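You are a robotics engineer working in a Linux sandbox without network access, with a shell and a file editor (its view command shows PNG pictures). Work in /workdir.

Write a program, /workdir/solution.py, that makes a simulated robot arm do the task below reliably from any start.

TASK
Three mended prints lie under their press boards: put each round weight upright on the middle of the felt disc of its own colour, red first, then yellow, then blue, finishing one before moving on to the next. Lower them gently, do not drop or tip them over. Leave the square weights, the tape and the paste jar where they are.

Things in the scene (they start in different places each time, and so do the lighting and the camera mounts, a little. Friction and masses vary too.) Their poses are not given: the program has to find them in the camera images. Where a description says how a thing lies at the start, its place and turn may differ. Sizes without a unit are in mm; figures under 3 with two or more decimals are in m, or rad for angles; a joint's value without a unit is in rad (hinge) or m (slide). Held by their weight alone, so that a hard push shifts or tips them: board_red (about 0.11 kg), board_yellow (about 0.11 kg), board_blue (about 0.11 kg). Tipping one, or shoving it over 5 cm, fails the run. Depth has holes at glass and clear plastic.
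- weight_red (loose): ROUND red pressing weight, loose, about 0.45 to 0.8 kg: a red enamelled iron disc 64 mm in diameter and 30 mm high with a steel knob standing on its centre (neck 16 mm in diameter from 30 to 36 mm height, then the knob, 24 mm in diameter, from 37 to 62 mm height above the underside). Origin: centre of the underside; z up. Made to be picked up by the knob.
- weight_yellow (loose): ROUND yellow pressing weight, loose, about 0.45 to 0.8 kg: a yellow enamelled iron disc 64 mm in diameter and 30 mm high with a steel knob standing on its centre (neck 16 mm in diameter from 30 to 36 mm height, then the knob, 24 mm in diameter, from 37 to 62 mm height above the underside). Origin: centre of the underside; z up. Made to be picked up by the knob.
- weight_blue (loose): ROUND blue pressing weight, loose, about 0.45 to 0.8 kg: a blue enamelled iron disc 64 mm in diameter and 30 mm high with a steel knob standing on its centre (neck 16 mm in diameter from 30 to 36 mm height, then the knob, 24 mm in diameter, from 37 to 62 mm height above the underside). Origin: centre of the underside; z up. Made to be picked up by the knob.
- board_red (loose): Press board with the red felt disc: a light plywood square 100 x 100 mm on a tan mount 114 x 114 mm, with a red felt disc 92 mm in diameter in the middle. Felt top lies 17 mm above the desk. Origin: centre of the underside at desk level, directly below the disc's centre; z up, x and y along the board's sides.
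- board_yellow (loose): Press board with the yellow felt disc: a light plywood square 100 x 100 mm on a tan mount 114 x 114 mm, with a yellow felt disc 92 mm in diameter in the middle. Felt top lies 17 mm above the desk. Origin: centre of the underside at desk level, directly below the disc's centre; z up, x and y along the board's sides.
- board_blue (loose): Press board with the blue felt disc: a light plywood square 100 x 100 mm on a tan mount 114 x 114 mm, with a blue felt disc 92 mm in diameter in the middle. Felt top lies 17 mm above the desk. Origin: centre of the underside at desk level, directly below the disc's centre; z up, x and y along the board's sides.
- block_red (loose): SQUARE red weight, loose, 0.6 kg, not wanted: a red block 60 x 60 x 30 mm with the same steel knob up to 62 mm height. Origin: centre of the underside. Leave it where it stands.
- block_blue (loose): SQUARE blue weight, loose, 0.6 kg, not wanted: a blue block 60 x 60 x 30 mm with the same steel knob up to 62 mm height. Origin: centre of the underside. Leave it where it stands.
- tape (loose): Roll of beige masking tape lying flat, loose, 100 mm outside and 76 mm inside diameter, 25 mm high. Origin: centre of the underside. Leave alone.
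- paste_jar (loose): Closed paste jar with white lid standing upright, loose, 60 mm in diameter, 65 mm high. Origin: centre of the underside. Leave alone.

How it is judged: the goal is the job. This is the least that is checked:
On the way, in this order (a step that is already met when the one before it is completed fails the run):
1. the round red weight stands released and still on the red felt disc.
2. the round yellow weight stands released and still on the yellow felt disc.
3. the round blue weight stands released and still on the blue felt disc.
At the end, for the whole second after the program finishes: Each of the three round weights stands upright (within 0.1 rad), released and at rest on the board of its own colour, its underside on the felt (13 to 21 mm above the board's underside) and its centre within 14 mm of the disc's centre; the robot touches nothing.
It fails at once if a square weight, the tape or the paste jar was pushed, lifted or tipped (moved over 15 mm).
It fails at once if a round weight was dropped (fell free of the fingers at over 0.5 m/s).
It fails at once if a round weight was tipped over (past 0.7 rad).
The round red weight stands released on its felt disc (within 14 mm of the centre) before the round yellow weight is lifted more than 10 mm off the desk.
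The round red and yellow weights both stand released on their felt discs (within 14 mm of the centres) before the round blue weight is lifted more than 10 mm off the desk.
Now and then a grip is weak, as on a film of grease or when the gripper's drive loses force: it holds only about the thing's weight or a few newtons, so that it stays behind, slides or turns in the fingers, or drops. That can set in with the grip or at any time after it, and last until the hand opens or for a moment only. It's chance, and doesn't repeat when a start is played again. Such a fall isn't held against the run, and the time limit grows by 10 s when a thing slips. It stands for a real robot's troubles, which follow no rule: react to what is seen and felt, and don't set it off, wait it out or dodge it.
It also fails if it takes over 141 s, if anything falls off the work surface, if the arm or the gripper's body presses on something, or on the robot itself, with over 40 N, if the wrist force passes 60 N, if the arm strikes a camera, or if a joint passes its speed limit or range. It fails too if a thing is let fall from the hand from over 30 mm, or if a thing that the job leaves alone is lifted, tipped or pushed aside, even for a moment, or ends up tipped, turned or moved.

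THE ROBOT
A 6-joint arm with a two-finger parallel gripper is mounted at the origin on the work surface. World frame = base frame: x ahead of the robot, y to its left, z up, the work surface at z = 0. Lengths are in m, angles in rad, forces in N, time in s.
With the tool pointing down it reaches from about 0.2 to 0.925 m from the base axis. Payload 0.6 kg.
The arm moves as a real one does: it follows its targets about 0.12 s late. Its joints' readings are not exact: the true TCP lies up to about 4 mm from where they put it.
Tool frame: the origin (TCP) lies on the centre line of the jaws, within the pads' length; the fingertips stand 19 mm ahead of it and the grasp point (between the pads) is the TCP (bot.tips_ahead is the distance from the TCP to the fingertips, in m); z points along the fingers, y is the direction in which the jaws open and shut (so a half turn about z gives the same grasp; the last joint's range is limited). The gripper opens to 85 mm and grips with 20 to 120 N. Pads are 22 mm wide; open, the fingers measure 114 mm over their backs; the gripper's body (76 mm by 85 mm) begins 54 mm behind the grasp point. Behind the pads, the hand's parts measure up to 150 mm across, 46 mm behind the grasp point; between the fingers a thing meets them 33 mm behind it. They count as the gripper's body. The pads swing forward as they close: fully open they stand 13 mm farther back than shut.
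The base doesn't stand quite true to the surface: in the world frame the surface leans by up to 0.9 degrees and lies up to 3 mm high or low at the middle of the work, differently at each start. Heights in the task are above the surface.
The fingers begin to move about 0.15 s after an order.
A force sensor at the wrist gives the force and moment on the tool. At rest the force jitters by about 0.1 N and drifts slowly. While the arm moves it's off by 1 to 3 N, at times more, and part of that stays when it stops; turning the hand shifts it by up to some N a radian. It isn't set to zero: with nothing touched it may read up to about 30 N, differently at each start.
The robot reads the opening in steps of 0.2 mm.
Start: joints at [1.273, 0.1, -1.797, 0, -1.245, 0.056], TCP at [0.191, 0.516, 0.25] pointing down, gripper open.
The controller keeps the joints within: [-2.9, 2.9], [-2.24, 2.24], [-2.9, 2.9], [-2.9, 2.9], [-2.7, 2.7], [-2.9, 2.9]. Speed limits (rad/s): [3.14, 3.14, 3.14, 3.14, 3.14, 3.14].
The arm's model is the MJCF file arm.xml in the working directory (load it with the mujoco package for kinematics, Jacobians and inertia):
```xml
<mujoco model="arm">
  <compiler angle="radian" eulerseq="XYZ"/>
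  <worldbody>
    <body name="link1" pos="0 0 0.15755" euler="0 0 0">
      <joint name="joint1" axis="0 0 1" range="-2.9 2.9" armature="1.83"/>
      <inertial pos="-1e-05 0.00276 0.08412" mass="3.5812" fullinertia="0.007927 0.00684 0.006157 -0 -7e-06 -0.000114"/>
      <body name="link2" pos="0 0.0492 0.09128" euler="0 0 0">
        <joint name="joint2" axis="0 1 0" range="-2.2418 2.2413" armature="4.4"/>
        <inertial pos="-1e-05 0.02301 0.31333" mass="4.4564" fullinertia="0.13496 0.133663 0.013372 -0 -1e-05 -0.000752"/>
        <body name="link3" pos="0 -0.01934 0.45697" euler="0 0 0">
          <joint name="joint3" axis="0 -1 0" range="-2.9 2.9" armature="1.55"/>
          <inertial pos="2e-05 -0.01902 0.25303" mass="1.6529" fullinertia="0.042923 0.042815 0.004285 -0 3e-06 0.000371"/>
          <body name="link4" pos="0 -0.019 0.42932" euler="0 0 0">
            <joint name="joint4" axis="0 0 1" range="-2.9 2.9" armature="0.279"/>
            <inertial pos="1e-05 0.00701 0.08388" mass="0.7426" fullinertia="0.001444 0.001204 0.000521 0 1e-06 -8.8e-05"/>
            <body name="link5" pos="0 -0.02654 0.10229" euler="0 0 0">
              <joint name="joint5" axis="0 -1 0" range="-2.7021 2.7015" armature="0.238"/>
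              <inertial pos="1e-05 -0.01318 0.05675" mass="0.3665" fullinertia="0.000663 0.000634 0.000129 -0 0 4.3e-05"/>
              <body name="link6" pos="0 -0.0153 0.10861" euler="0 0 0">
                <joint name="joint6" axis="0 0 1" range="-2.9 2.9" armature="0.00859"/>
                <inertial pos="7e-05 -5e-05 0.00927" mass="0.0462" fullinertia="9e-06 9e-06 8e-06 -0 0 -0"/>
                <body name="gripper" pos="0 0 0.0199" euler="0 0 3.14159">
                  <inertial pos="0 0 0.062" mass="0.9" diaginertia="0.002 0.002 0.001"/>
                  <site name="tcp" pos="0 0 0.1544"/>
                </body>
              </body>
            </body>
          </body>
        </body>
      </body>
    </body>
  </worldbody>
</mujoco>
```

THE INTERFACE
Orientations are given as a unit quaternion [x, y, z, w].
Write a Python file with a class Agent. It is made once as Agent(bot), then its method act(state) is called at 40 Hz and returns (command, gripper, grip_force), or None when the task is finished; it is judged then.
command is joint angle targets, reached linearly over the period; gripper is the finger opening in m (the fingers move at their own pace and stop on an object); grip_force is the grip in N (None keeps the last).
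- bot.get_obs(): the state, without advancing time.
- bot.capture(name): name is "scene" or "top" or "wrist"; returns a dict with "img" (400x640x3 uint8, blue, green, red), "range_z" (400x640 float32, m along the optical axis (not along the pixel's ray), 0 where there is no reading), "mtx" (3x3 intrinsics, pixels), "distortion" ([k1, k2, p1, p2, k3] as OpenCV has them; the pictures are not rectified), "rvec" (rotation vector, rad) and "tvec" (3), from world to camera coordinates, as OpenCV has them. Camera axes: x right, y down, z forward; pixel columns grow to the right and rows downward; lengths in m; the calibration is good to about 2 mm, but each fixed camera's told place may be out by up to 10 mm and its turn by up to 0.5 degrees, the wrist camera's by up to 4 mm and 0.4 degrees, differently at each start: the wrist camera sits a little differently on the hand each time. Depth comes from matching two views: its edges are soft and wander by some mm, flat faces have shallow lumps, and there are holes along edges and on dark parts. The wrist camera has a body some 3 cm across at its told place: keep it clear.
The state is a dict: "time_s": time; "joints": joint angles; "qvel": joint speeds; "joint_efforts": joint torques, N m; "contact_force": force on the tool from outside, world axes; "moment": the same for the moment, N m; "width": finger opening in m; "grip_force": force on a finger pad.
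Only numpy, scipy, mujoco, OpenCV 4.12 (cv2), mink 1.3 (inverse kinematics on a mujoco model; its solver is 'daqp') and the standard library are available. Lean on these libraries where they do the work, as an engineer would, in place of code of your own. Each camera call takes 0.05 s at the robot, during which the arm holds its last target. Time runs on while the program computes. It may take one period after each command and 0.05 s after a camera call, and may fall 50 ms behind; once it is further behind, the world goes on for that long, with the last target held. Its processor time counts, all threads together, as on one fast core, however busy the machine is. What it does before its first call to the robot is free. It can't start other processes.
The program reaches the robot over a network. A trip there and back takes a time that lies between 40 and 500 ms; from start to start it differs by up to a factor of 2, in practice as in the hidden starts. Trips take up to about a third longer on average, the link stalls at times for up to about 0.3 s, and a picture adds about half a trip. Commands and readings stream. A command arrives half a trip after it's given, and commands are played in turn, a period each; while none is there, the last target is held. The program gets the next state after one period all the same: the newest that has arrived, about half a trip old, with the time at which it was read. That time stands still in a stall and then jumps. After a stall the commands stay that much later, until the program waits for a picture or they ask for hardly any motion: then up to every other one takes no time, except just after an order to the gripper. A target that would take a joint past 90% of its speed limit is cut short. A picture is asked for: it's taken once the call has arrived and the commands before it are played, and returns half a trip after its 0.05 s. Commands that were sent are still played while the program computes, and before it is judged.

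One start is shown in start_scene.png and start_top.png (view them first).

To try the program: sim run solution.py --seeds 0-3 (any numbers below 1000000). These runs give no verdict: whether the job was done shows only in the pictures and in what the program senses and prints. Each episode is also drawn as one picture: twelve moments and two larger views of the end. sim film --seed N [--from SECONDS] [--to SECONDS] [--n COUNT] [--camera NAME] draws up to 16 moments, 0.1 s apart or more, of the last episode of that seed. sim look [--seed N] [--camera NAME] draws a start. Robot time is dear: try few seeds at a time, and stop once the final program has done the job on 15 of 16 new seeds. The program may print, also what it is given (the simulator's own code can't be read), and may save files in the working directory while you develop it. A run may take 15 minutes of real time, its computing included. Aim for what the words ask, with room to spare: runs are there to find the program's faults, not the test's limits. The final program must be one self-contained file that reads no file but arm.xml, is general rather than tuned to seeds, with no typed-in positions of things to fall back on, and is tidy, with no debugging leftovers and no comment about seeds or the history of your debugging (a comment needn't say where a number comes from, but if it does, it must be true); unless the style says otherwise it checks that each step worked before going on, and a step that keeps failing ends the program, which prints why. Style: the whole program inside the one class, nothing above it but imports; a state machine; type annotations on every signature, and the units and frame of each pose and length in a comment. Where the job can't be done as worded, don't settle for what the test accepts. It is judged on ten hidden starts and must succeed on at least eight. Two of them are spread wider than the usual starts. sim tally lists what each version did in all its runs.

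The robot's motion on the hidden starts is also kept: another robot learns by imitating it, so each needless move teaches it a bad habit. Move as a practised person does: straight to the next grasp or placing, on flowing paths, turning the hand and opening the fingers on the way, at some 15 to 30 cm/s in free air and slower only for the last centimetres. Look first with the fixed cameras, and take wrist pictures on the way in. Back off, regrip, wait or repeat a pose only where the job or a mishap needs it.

View /workdir/start_scene.png

View /workdir/start_top.png

```bash
cd /workdir; ls -la; cat arm.xml; sim --help; sim run --help; sim look --help; sim film --help; nproc; python -V
```

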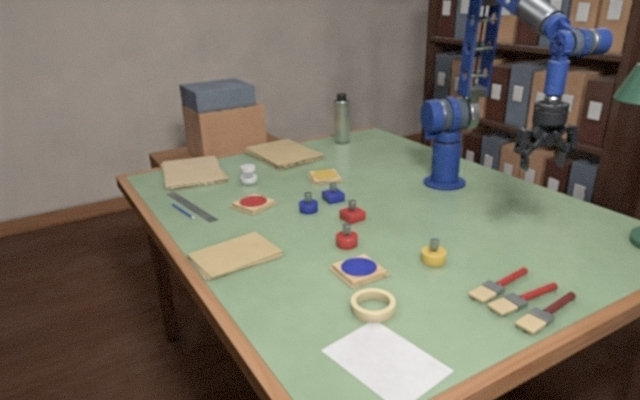

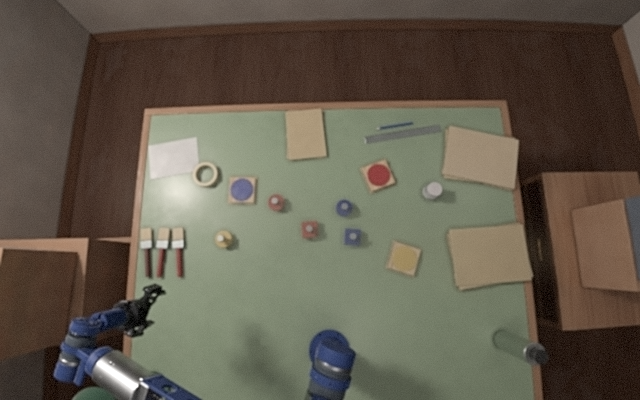

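```text
total 712
drwxr-xr-x  3 agent agent   4096 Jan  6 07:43 .
drwxr-xr-x 23 root  root    4096 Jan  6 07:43 ..
-rw-r--r--  1 agent agent   2065 Jan  1  1970 arm.xml
drwxr-xr-x  2 agent agent   4096 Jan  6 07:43 pics
-rw-r--r--  1 agent agent 350906 Jan  1  1970 start_scene.png
-rw-r--r--  1 agent agent 358202 Jan  1  1970 start_top.png
<mujoco model="arm">
  <compiler angle="radian" eulerseq="XYZ"/>
  <worldbody>
    <body name="link1" pos="0 0 0.15755" euler="0 0 0">
      <joint name="joint1" axis="0 0 1" range="-2.9 2.9" armature="1.83"/>
      <inertial pos="-1e-05 0.00276 0.08412" mass="3.5812" fullinertia="0.007927 0.00684 0.006157 -0 -7e-06 -0.000114"/>
      <body name="link2" pos="0 0.0492 0.09128" euler="0 0 0">
        <joint name="joint2" axis="0 1 0" range="-2.2418 2.2413" armature="4.4"/>
        <inertial pos="-1e-05 0.02301 0.31333" mass="4.4564" fullinertia="0.13496 0.133663 0.013372 -0 -1e-05 -0.000752"/>
        <body name="link3" pos="0 -0.01934 0.45697" euler="0 0 0">
          <joint name="joint3" axis="0 -1 0" range="-2.9 2.9" armature="1.55"/>
          <inertial pos="2e-05 -0.01902 0.25303" mass="1.6529" fullinertia="0.042923 0.042815 0.004285 -0 3e-06 0.000371"/>
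          <body name="link4" pos="0 -0.019 0.42932" euler="0 0 0">
            <joint name="joint4" axis="0 0 1" range="-2.9 2.9" armature="0.279"/>
            <inertial pos="1e-05 0.00701 0.08388" mass="0.7426" fullinertia="0.001444 0.001204 0.000521 0 1e-06 -8.8e-05"/>
            <body name="link5" pos="0 -0.02654 0.10229" euler="0 0 0">
              <joint name="joint5" axis="0 -1 0" range="-2.7021 2.7015" armature="0.238"/>
              <inertial pos="1e-05 -0.01318 0.05675" mass="0.3665" fullinertia="0.000663 0.000634 0.000129 -0 0 4.3e-05"/>
              <body name="link6" pos="0 -0.0153 0.10861" euler="0 0 0">
                <joint name="joint6" axis="0 0 1" range="-2.9 2.9" armature="0.00859"/>
                <inertial pos="7e-05 -5e-05 0.00927" mass="0.0462" fullinertia="9e-06 9e-06 8e-06 -0 0 -0"/>
                <body name="gripper" pos="0 0 0.0199" euler="0 0 3.14159">
                  <inertial pos="0 0 0.062" mass="0.9" diaginertia="0.002 0.002 0.001"/>
                  <site name="tcp" pos="0 0 0.1544"/>
                </body>
              </body>
            </body>
          </body>
        </body>
      </body>
    </body>
  </worldbody>
</mujoco>usage: sim [-h] {run,look,film,tally} ...

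positional arguments:
  {run,look,film,tally}

options:
  -h, --help            show this help message and exit
usage: sim run [-h] [--seeds SEEDS] [--film] program

positional arguments:
  program

options:
  -h, --help     show this help message and exit
  --seeds SEEDS
  --film
usage: sim look [-h] [--seed SEED] [--camera CAMERA]

options:
  -h, --help       show this help message and exit
  --seed SEED
  --camera CAMERA
usage: sim film [-h] [--seed SEED] [--from START] [--to STOP] [--n N]
                [--camera CAMERA]

options:
  -h, --help       show this help message and exit
  --seed SEED
  --from START
  --to STOP
  --n N
  --camera CAMERA
4
Python 3.13.15
```

```bash
cd /workdir; mkdir -p data; for s in 1 2 3 4 5 6; do sim look --seed $s --camera top; done; sim look --seed 1 --camera wrist; ls pics
cat > probe.py <<'E'
import numpy as np, pickle, time, os
class Agent:
    def __init__(s,bot):
        s.bot=bot
        print([a for a in dir(bot) if not a.startswith('_')], bot.tips_ahead)
    def act(s,st):
        print(st)
        d={}
        for n in ('top','scene','wrist'):
            d[n]=s.bot.capture(n); print(n,s.bot.get_obs()['time_s'],{k:v for k,v in d[n].items() if k not in('img','range_z')})
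        d['st']=st
        pickle.dump(d,open('data/start_%d.pkl'%(time.time()*1000%1e9),'wb'))
        return None
E
sim run probe.py --seeds 0-1; ls data
```

```text
picture: /workdir/pics/look_1.png
picture: /workdir/pics/look_2.png
picture: /workdir/pics/look_3.png
picture: /workdir/pics/look_4.png
picture: /workdir/pics/look_5.png
picture: /workdir/pics/look_6.png
picture: /workdir/pics/look_7.png
look_1.png
look_2.png
look_3.png
look_4.png
look_5.png
look_6.png
look_7.png
seed 0: ran (1.94 s)
  peaks (forces smoothed over 0.04 s; joint_speed as a share of its limit): {'wrist_N': 0.02, 'joint_speed': 0.0}
  printed:
    ['IKError', 'capture', 'get_obs', 'tips_ahead'] 0.019
    {'time_s': 0.0, 'joints': array([ 1.27339877e+00,  1.00328173e-01, -1.79842053e+00,  6.58869365e-05,
           -1.24473710e+00,  5.63928673e-02]), 'qvel': array([ 0.00032668, -0.00020742, -0.00028569, -0.00046572, -0.00120777,
            0.00038652]), 'joint_efforts': array([-1.15001701e-02, -1.72069676e+01,  1.39346395e+01, -4.76060609e-01,
           -2.69226235e-04,  7.45403488e-03]), 'contact_force': array([ 2.65825045,  4.94477257, -8.27200754]), 'moment': array([ 0.121594  , -0.15467293, -0.05278363]), 'grip_force': 0.0, 'width': 0.085488}
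    top 0.15 {'mtx': array([[303.02288923,   0.        , 322.53219401],
           [  0.        , 303.02288923, 202.7905101 ],
           [  0.        ,   0.        ,   1.        ]]), 'distortion': array([-0.05860062,  0.        ,  0.        ,  0.        ,  0.        ]), 'rvec': array([ 2.11050447, -2.13337427,  0.19011447]), 'tvec': array([5.20852163e-04, 5.32917760e-01, 1.08275251e+00])}
    scene 0.3667 {'mtx': array([[513.02906198,   0.        , 323.7674916 ],
           [  0.        , 513.02906198, 202.52543079],
           [  0.        ,   0.        ,   1.        ]]), 'distortion': array([0.04641182, 0.        , 0.        , 0.        , 0.        ]), 'rvec': array([ 0.61325127,  2.36776242, -1.47530669]), 'tvec': array([ 0.43914305, -0.08368964,  1.82177852])}
    wrist 0.6 {'mtx': array([[322.24188559,   0.        , 321.803561  ],
           [  0.        , 322.24188559, 196.40704412],
           [  0.        ,   0.        ,   1.        ]]), 'distortion': array([-0.04685481,  0.        ,  0.        ,  0.        ,  0.        ]), 'rvec': array([-2.77343901,  0.49613512,  0.08087595]), 'tvec': array([0.00922607, 0.4793373 , 0.55710915])}
seed 1: ran (1.92 s)
  peaks (forces smoothed over 0.04 s; joint_speed as a share of its limit): {'wrist_N': 0.02, 'joint_speed': 0.0}
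  printed:
    ['IKError', 'capture', 'get_obs', 'tips_ahead'] 0.019
    {'time_s': 0.0, 'joints': array([ 1.27341153e+00,  1.00321765e-01, -1.79843292e+00,  6.87365904e-05,
           -1.24474527e+00,  5.64019029e-02]), 'qvel': array([-0.00025437,  0.00010544, -0.00037934,  0.0005206 ,  0.00081374,
            0.00013471]), 'joint_efforts': array([ -0.20092684, -16.93752151,  14.02539531,  -0.49212639,
             0.04394424,   0.01739587]), 'contact_force': array([ 0.69094311, -4.8312001 , -2.1362113 ]), 'moment': array([-0.04736299,  0.02176018, -0.05566381]), 'grip_force': 0.0, 'width': 0.085488}
    top 0.15 {'mtx': array([[303.02288923,   0.        , 322.53219401],
           [  0.        , 303.02288923, 202.7905101 ],
           [  0.        ,   0.        ,   1.        ]]), 'distortion': array([-0.05860062,  0.        ,  0.        ,  0.        ,  0.        ]), 'rvec': array([ 2.10290192, -2.14607556,  0.18830157]), 'tvec': array([0.0254858 , 0.52392529, 1.10351755])}
    scene 0.35 {'mtx': array([[513.02906198,   0.        , 323.7674916 ],
           [  0.        , 513.02906198, 202.52543079],
           [  0.        ,   0.        ,   1.        ]]), 'distortion': array([0.04641182, 0.        , 0.        , 0.        , 0.        ]), 'rvec': array([ 0.61509637,  2.33963696, -1.49803829]), 'tvec': array([ 0.44271355, -0.09562359,  1.79497472])}
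    wrist 0.5667 {'mtx': array([[322.24188559,   0.        , 321.803561  ],
           [  0.        , 322.24188559, 196.40704412],
           [  0.        ,   0.        ,   1.        ]]), 'distortion': array([-0.04685481,  0.        ,  0.        ,  0.        ,  0.        ]), 'rvec': array([-2.77343389,  0.49612204,  0.08088325]), 'tvec': array([0.00922846, 0.47932716, 0.55711314])}
2 run
start_221502993.pkl
start_221503502.pkl
```

```bash
cd /workdir; cat > v.py <<'E'
import cv2,numpy as np,pickle,glob,mujoco
ims=[cv2.imread(f'pics/look_{i}.png') for i in range(1,7)]
print(ims[0].shape)
cv2.imwrite('m.png',np.vstack([np.hstack(ims[i:i+2]) for i in (0,2,4)]))
d=pickle.load(open(sorted(glob.glob('data/start*'))[0],'rb'))
rows=[]
for n in('top','scene','wrist'):
    c=d[n];R=cv2.Rodrigues(c['rvec'])[0];C=-R.T@c['tvec'];print(n,C,R)
    v,u=np.mgrid[:400,:640]
    xy=cv2.undistortPoints(np.stack([u,v],-1).reshape(-1,1,2).astype(np.float32),c['mtx'],c['distortion']).reshape(400,640,2)
    P=np.dstack([xy,np.ones((400,640))])*c['range_z'][...,None]@R+C
    h=cv2.applyColorMap(np.clip((P[...,2]+.02)/.1*255,0,255).astype(np.uint8),cv2.COLORMAP_JET);h[c['range_z']==0]=0
    rows.append(np.hstack([c['img'],h]))
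cv2.imwrite('d.png',np.vstack(rows))
m=mujoco.MjModel.from_xml_path('arm.xml');dd=mujoco.MjData(m);dd.qpos[:]=d['st']['joints'];mujoco.mj_forward(m,dd)
Rt=dd.site_xmat[0].reshape(3,3);print(dd.site_xpos[0],Rt, Rt.T@(C-dd.site_xpos[0]),Rt.T@R.T)
E
python v.py
```

View /workdir/m.png

View /workdir/d.png

```text
(400, 640, 3)
top [0.31693342 0.01196295 1.17996115] [[-0.01976077 -0.99978579 -0.00615492]
 [-0.98343744  0.02054625 -0.18007957]
 [ 0.18016746  0.00249447 -0.98363279]]
scene [1.2319707  1.22002335 0.64874081] [[-0.86503251  0.5014165   0.0173279 ]
 [ 0.19409153  0.36629117 -0.91003256]
 [-0.4626524  -0.78384455 -0.41417446]]
wrist [0.21049018 0.59731293 0.37299583] [[ 9.38034275e-01 -3.46541442e-01  8.53151181e-04]
 [-3.28325899e-01 -8.87934528e-01  3.22140309e-01]
 [-1.10877425e-01 -3.02458762e-01 -9.46691552e-01]]
[0.19032531 0.51535454 0.24935278] [[ 3.46470092e-01  9.38060813e-01 -6.21135918e-04]
 [ 9.38059079e-01 -3.46470646e-01 -1.80450209e-03]
 [-1.90793806e-03  4.25438176e-05 -9.99998179e-01]] [ 0.08363243 -0.00947504 -0.12380325] [[-7.71522588e-05 -9.47304773e-01 -3.20333671e-01]
 [ 9.99999669e-01 -3.32704837e-04  7.43039737e-04]
 [-8.10461652e-04 -3.20333507e-01  9.47304485e-01]]
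```

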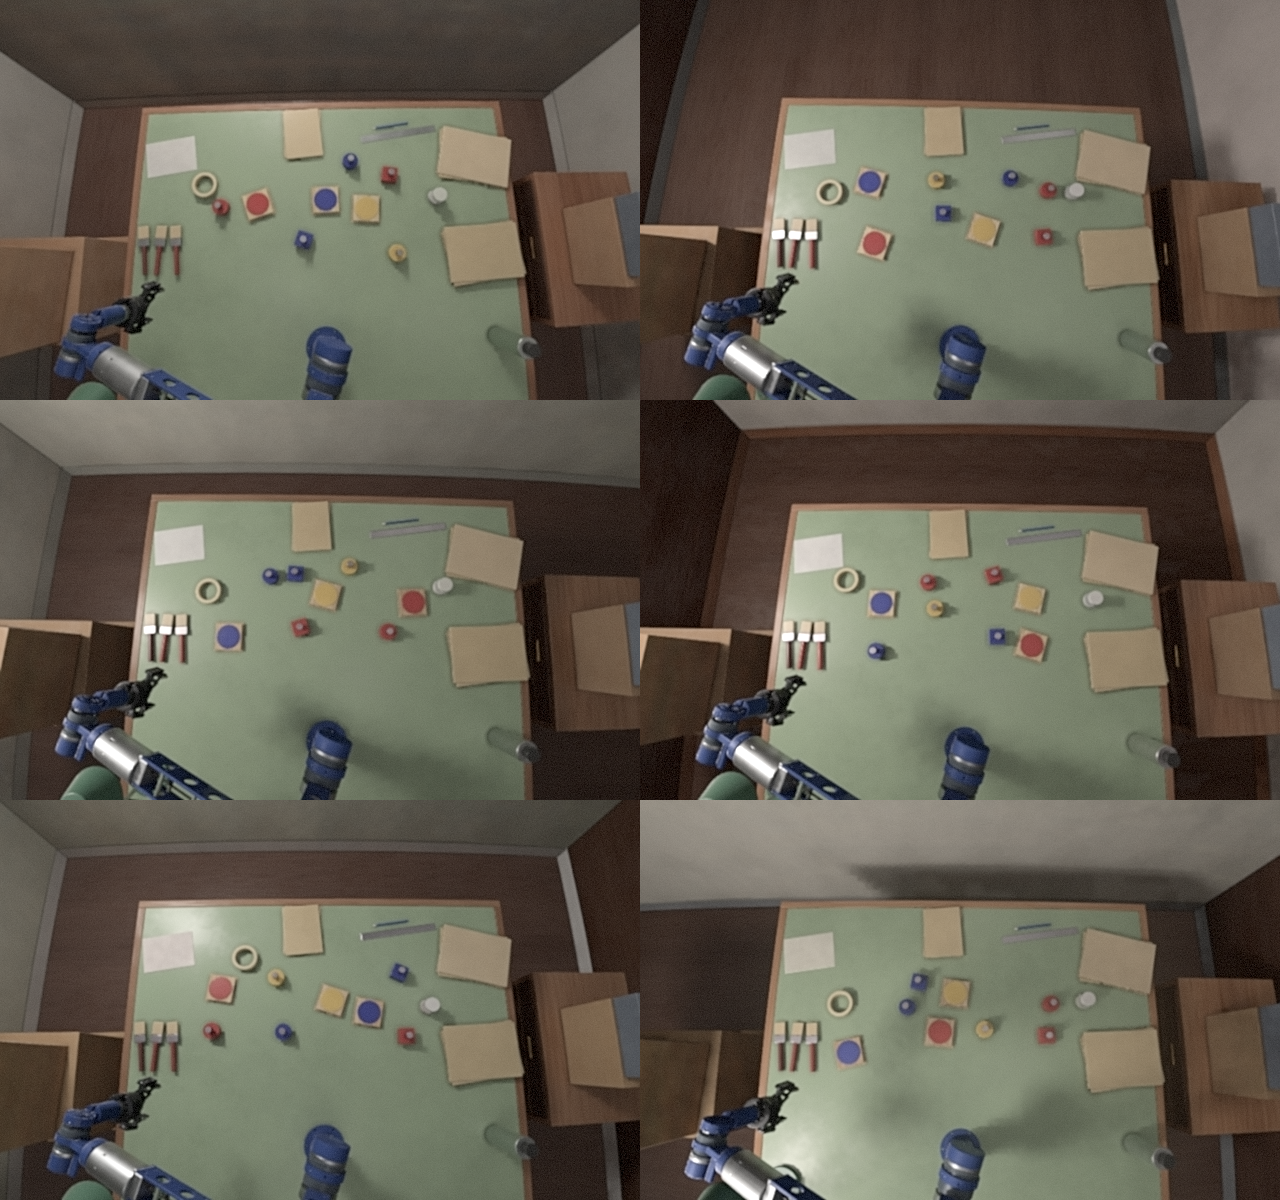

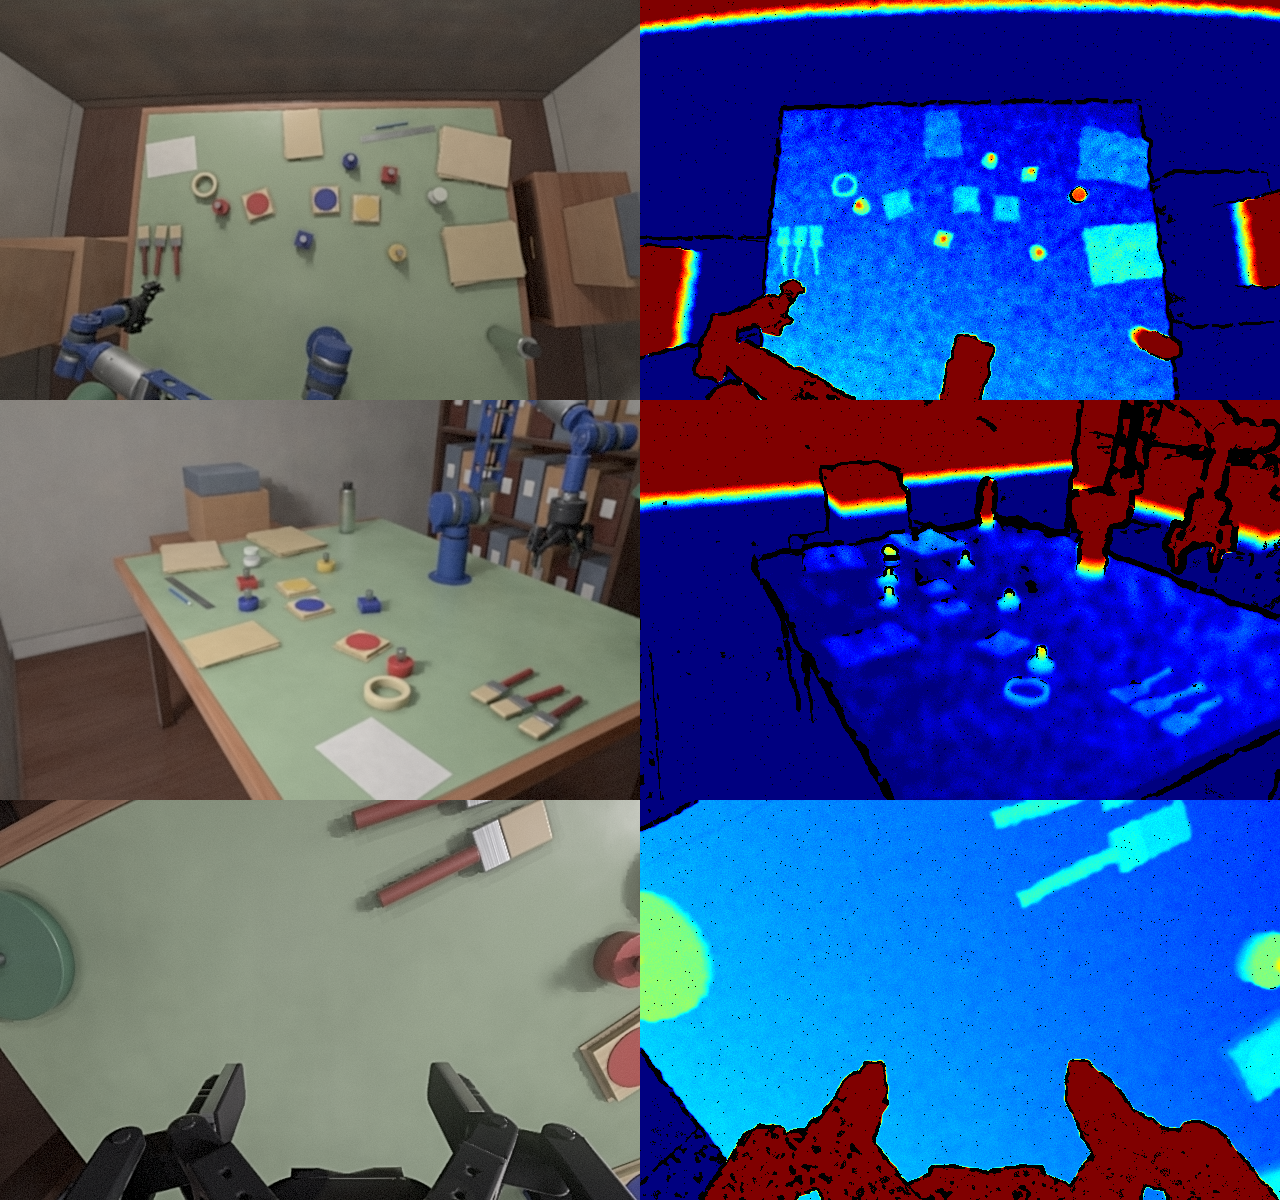

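```bash
cd /workdir; sed -i '/print(/{s/; print(n.*//;/^ *print(/d}' probe.py; sim run probe.py --seeds 2-13 | grep -c ran; cat > v.py <<'E'
import cv2,numpy as np,pickle,glob
T=[];S=[];W=[]
for f in sorted(glob.glob('data/start*')):
    d=pickle.load(open(f,'rb'))
    im=d['top']['img'][130:290,170:470]
    T.append(cv2.resize(im,None,fx=2,fy=2,interpolation=cv2.INTER_CUBIC))
    hsv=cv2.cvtColor(cv2.GaussianBlur(im,(0,0),.7),cv2.COLOR_BGR2HSV)
    S.append(cv2.resize(cv2.applyColorMap(hsv[...,1],cv2.COLORMAP_JET),None,fx=2,fy=2))
    W.append(d['wrist']['img'][240:400,160:480])
g=lambda T,k:np.vstack([np.hstack(T[i:i+k]) for i in range(0,12,k)])
cv2.imwrite('m.png',g(T,3));cv2.imwrite('d.png',g(S,3));cv2.imwrite('w.png',g(W,4))
E
python v.py
```

View /workdir/m.png

View /workdir/d.png

View /workdir/w.png

```text
12
```

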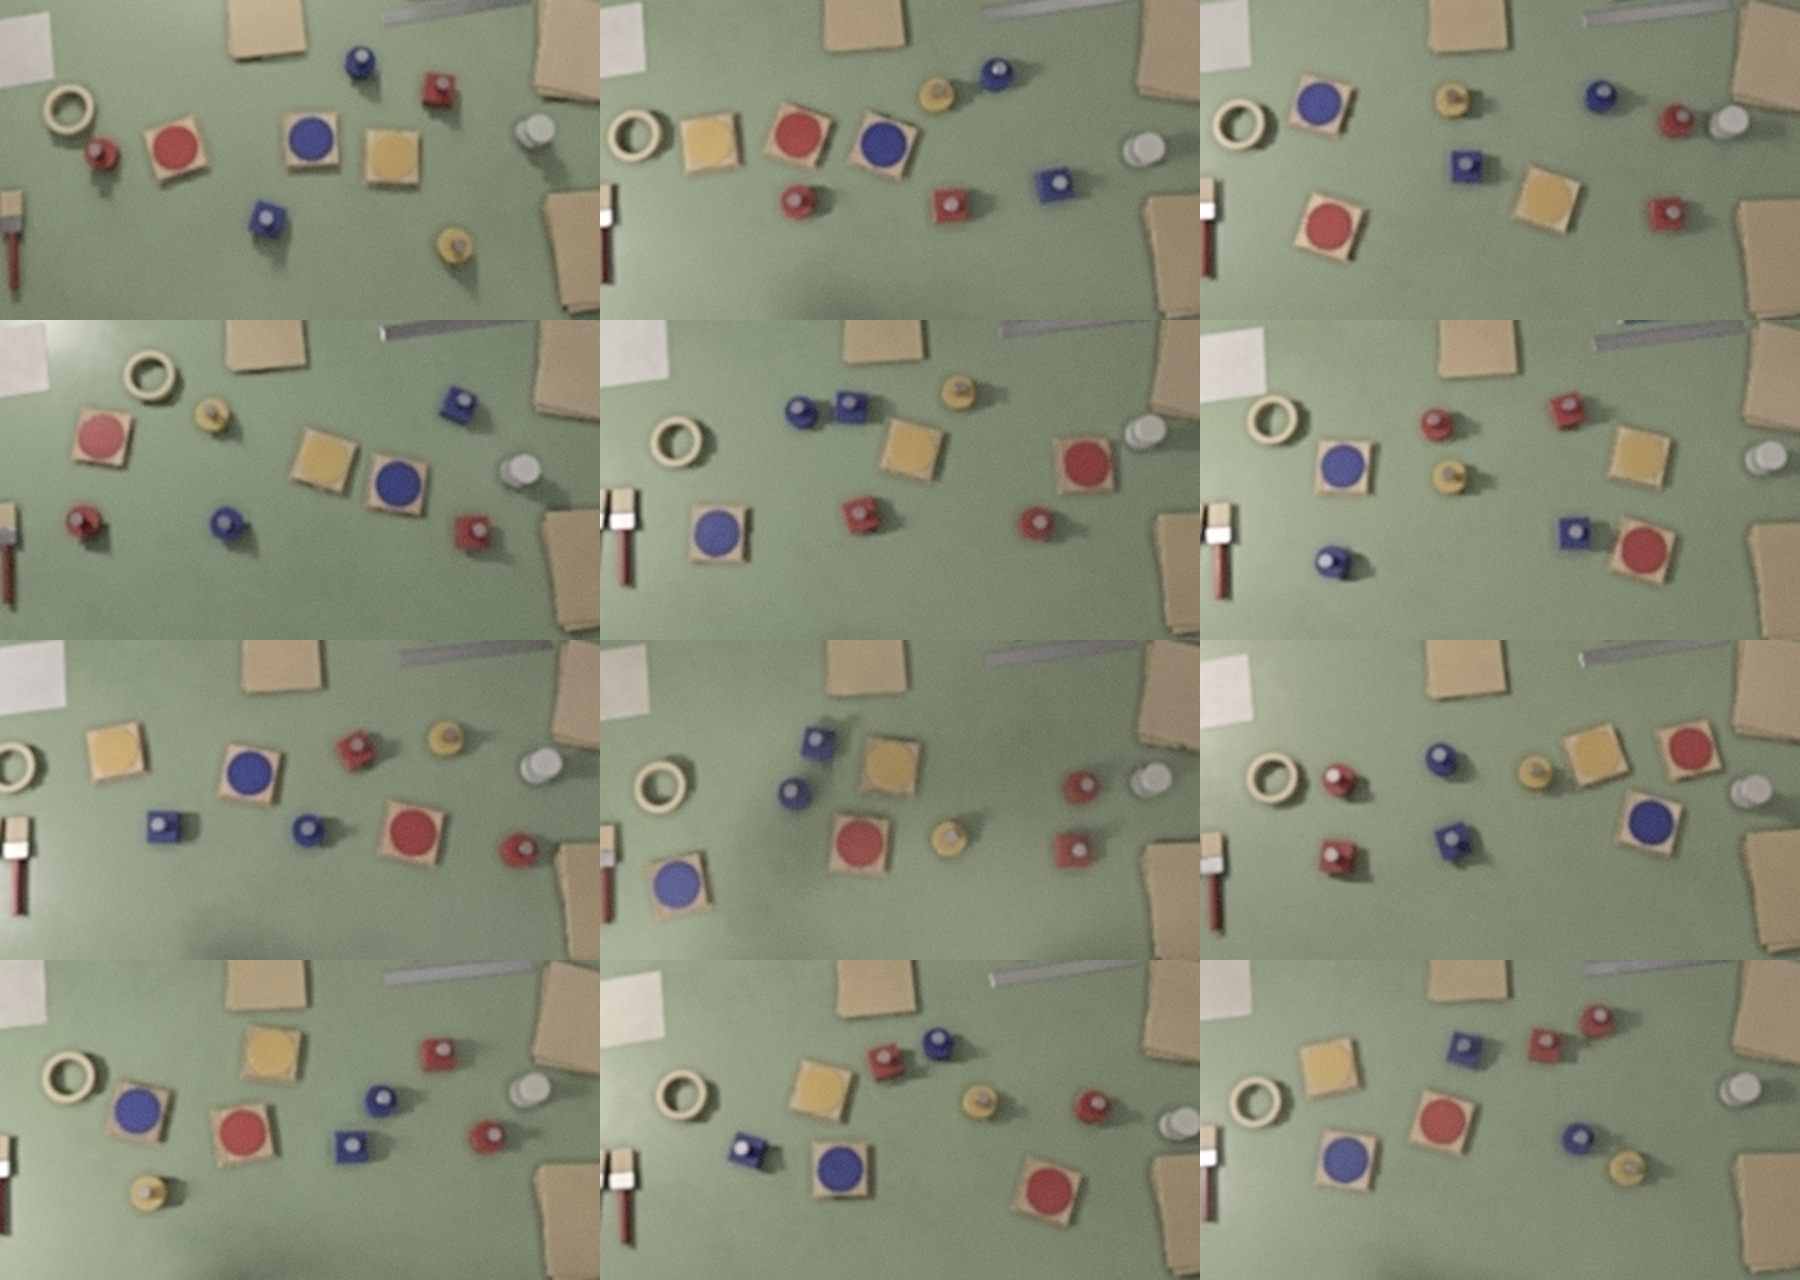

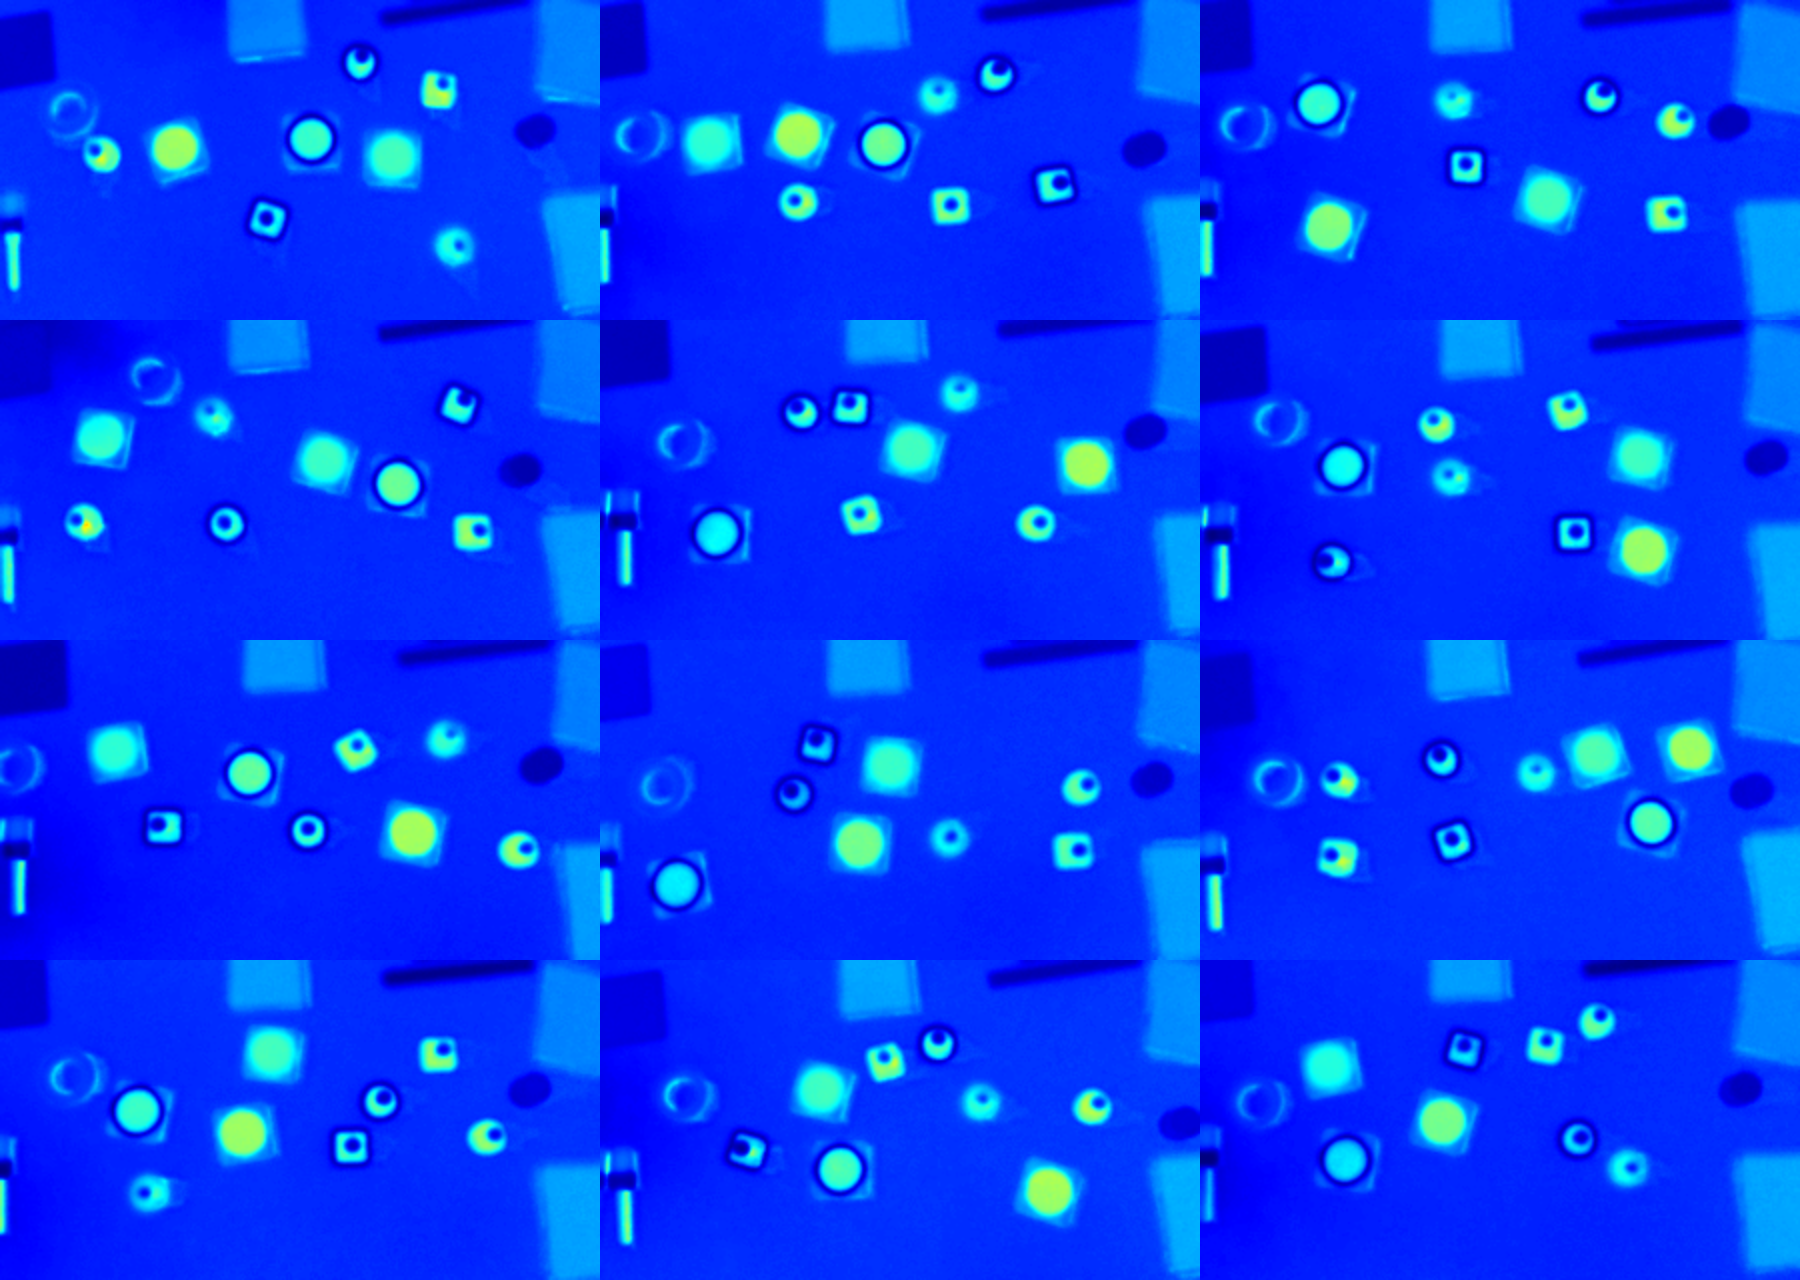

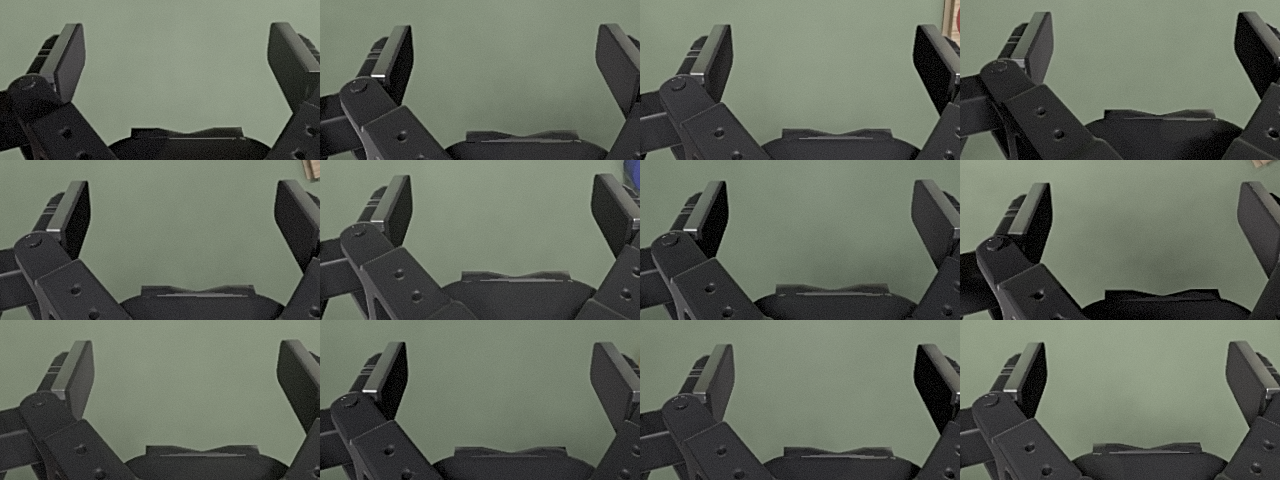

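```bash
cd /workdir; cat > p1.py <<'E'
import cv2,numpy as np,pickle,glob,mujoco
m=mujoco.MjModel.from_xml_path('arm.xml');dd=mujoco.MjData(m)
def view(c):
    K=c['mtx'];mx,my=cv2.initUndistortRectifyMap(K,c['distortion'],None,K,(640,400),cv2.CV_32FC1)
    img=cv2.remap(c['img'],mx,my,cv2.INTER_LINEAR);z=cv2.remap(c['range_z'],mx,my,cv2.INTER_NEAREST)
    R=cv2.Rodrigues(c['rvec'])[0];C=-R.T@c['tvec'];v,u=np.mgrid[:400,:640]
    rays=np.dstack([u,v,np.ones_like(u)])@np.linalg.inv(K).T@R
    z=np.where(z>0,z,np.nan)
    return img,rays,C,C+rays*z[...,None],z
out=[]
for f in sorted(glob.glob('data/start*')):
    d=pickle.load(open(f,'rb'))
    dd.qpos[:]=d['st']['joints'];mujoco.mj_forward(m,dd);Rt=dd.site_xmat[0].reshape(3,3);p=dd.site_xpos[0]
    img,rays,C,P,z=view(d['wrist']);Pt=(P-p)@Rt;rt=rays@Rt;Ct=(C-p)@Rt
    grey=cv2.GaussianBlur(img,(0,0),.8).astype(np.float32)
    near=cv2.dilate((Pt[...,2]<.03).astype(np.uint8),np.ones((7,7)))>0
    on=Ct+rt*((.006-Ct[2])/rt[...,2])[...,None]
    res=[];cs=[]
    for s in(-1,1):
        box=(abs(on[...,0]-.008)<.016)&(abs(on[...,1]-s*.045)<.016)
        g=grey[...,1];bg=np.median(g[box&~near]);dark=box&near&(g<.78*bg)
        q=on[dark];x=np.percentile(q[:,0],99.5);y=s*np.percentile(s*q[q[:,0]>x-.006,1],1)
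        Q=Pt[dark&(on[...,0]>x-.006)&(on[...,0]<x-.002)&(s*on[...,1]>s*y+.002)&(s*on[...,1]<s*y+.005)]
        res.append([x,y,np.nanmedian(Q[:,2]),np.nanmedian(Q[:,0])])
        cs.append(dark)
    a,b=np.array(res)*1e3;print('x',a[0].round(1),b[0].round(1),'ymid',((a[1]+b[1])/2).round(1),'sep',(b[1]-a[1]).round(1),'z',a[2].round(1),b[2].round(1),'dx',a[3].round(1),b[3].round(1))
    im=img.copy();im[cs[0]|cs[1],2]=200;out.append(im[240:340,190:490])
    img,rays,C,P,z=view(d['top'])
    b,g,r=cv2.split(cv2.GaussianBlur(img.astype(np.float32),(0,0),.7)+1)
    y=(g-b)/g
    print('   yellow top vals',np.sort(y[130:290,170:440].ravel())[::-1][[50,200,400,600,900,1400]].round(2))
cv2.imwrite('w.png',np.vstack([np.hstack(out[i:i+4]) for i in (0,4,8)]))
E
python p1.py
```

View /workdir/w.png

```text
x 7.1 7.6 ymid -2.8 sep 86.7 z -5.8 -3.3 dx 10.5 9.8
   yellow top vals [0.34 0.33 0.29 0.26 0.23 0.21]
x 6.1 6.5 ymid 1.4 sep 86.8 z -6.7 -2.9 dx 9.9 8.0
   yellow top vals [0.32 0.32 0.29 0.26 0.23 0.2 ]
x 6.6 6.5 ymid 0.7 sep 85.6 z -4.2 -1.7 dx 9.5 8.3
   yellow top vals [0.34 0.33 0.29 0.25 0.23 0.2 ]
x 12.8 13.2 ymid 0.8 sep 85.0 z -4.2 -0.6 dx 14.7 13.3
   yellow top vals [0.34 0.33 0.29 0.25 0.22 0.2 ]
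x 8.7 8.6 ymid 0.3 sep 87.0 z -5.1 -4.0 dx 11.9 11.0
   yellow top vals [0.34 0.33 0.29 0.26 0.23 0.2 ]
x 11.2 12.2 ymid -0.1 sep 84.0 z -1.5 1.0 dx 12.0 11.5
   yellow top vals [0.34 0.33 0.28 0.25 0.23 0.2 ]
x 8.7 9.1 ymid -0.9 sep 86.4 z -5.8 -3.8 dx 12.5 11.4
   yellow top vals [0.32 0.31 0.28 0.24 0.21 0.18]
x 7.6 8.1 ymid 1.6 sep 88.0 z -6.6 -4.3 dx 11.7 10.9
   yellow top vals [0.33 0.32 0.27 0.25 0.22 0.19]
x 8.7 8.6 ymid 1.7 sep 86.9 z -6.0 -2.7 dx 12.2 10.3
   yellow top vals [0.35 0.34 0.29 0.26 0.24 0.21]
x 8.1 7.6 ymid -1.1 sep 86.5 z -5.5 -3.5 dx 11.7 10.0
   yellow top vals [0.35 0.33 0.29 0.26 0.23 0.2 ]
x 6.6 6.5 ymid 1.2 sep 85.4 z -3.4 -0.8 dx 8.7 7.5
   yellow top vals [0.34 0.33 0.29 0.26 0.23 0.21]
x 7.6 8.1 ymid -2.6 sep 84.6 z -2.9 -1.4 dx 9.5 8.9
   yellow top vals [0.31 0.3  0.27 0.24 0.21 0.19]
x 9.2 9.6 ymid -0.2 sep 87.8 z -7.9 -4.9 dx 13.7 12.7
   yellow top vals [0.34 0.33 0.29 0.26 0.23 0.2 ]
x 8.1 8.1 ymid 2.2 sep 87.3 z -6.4 -4.9 dx 12.1 11.2
   yellow top vals [0.32 0.32 0.28 0.24 0.2  0.18]
```

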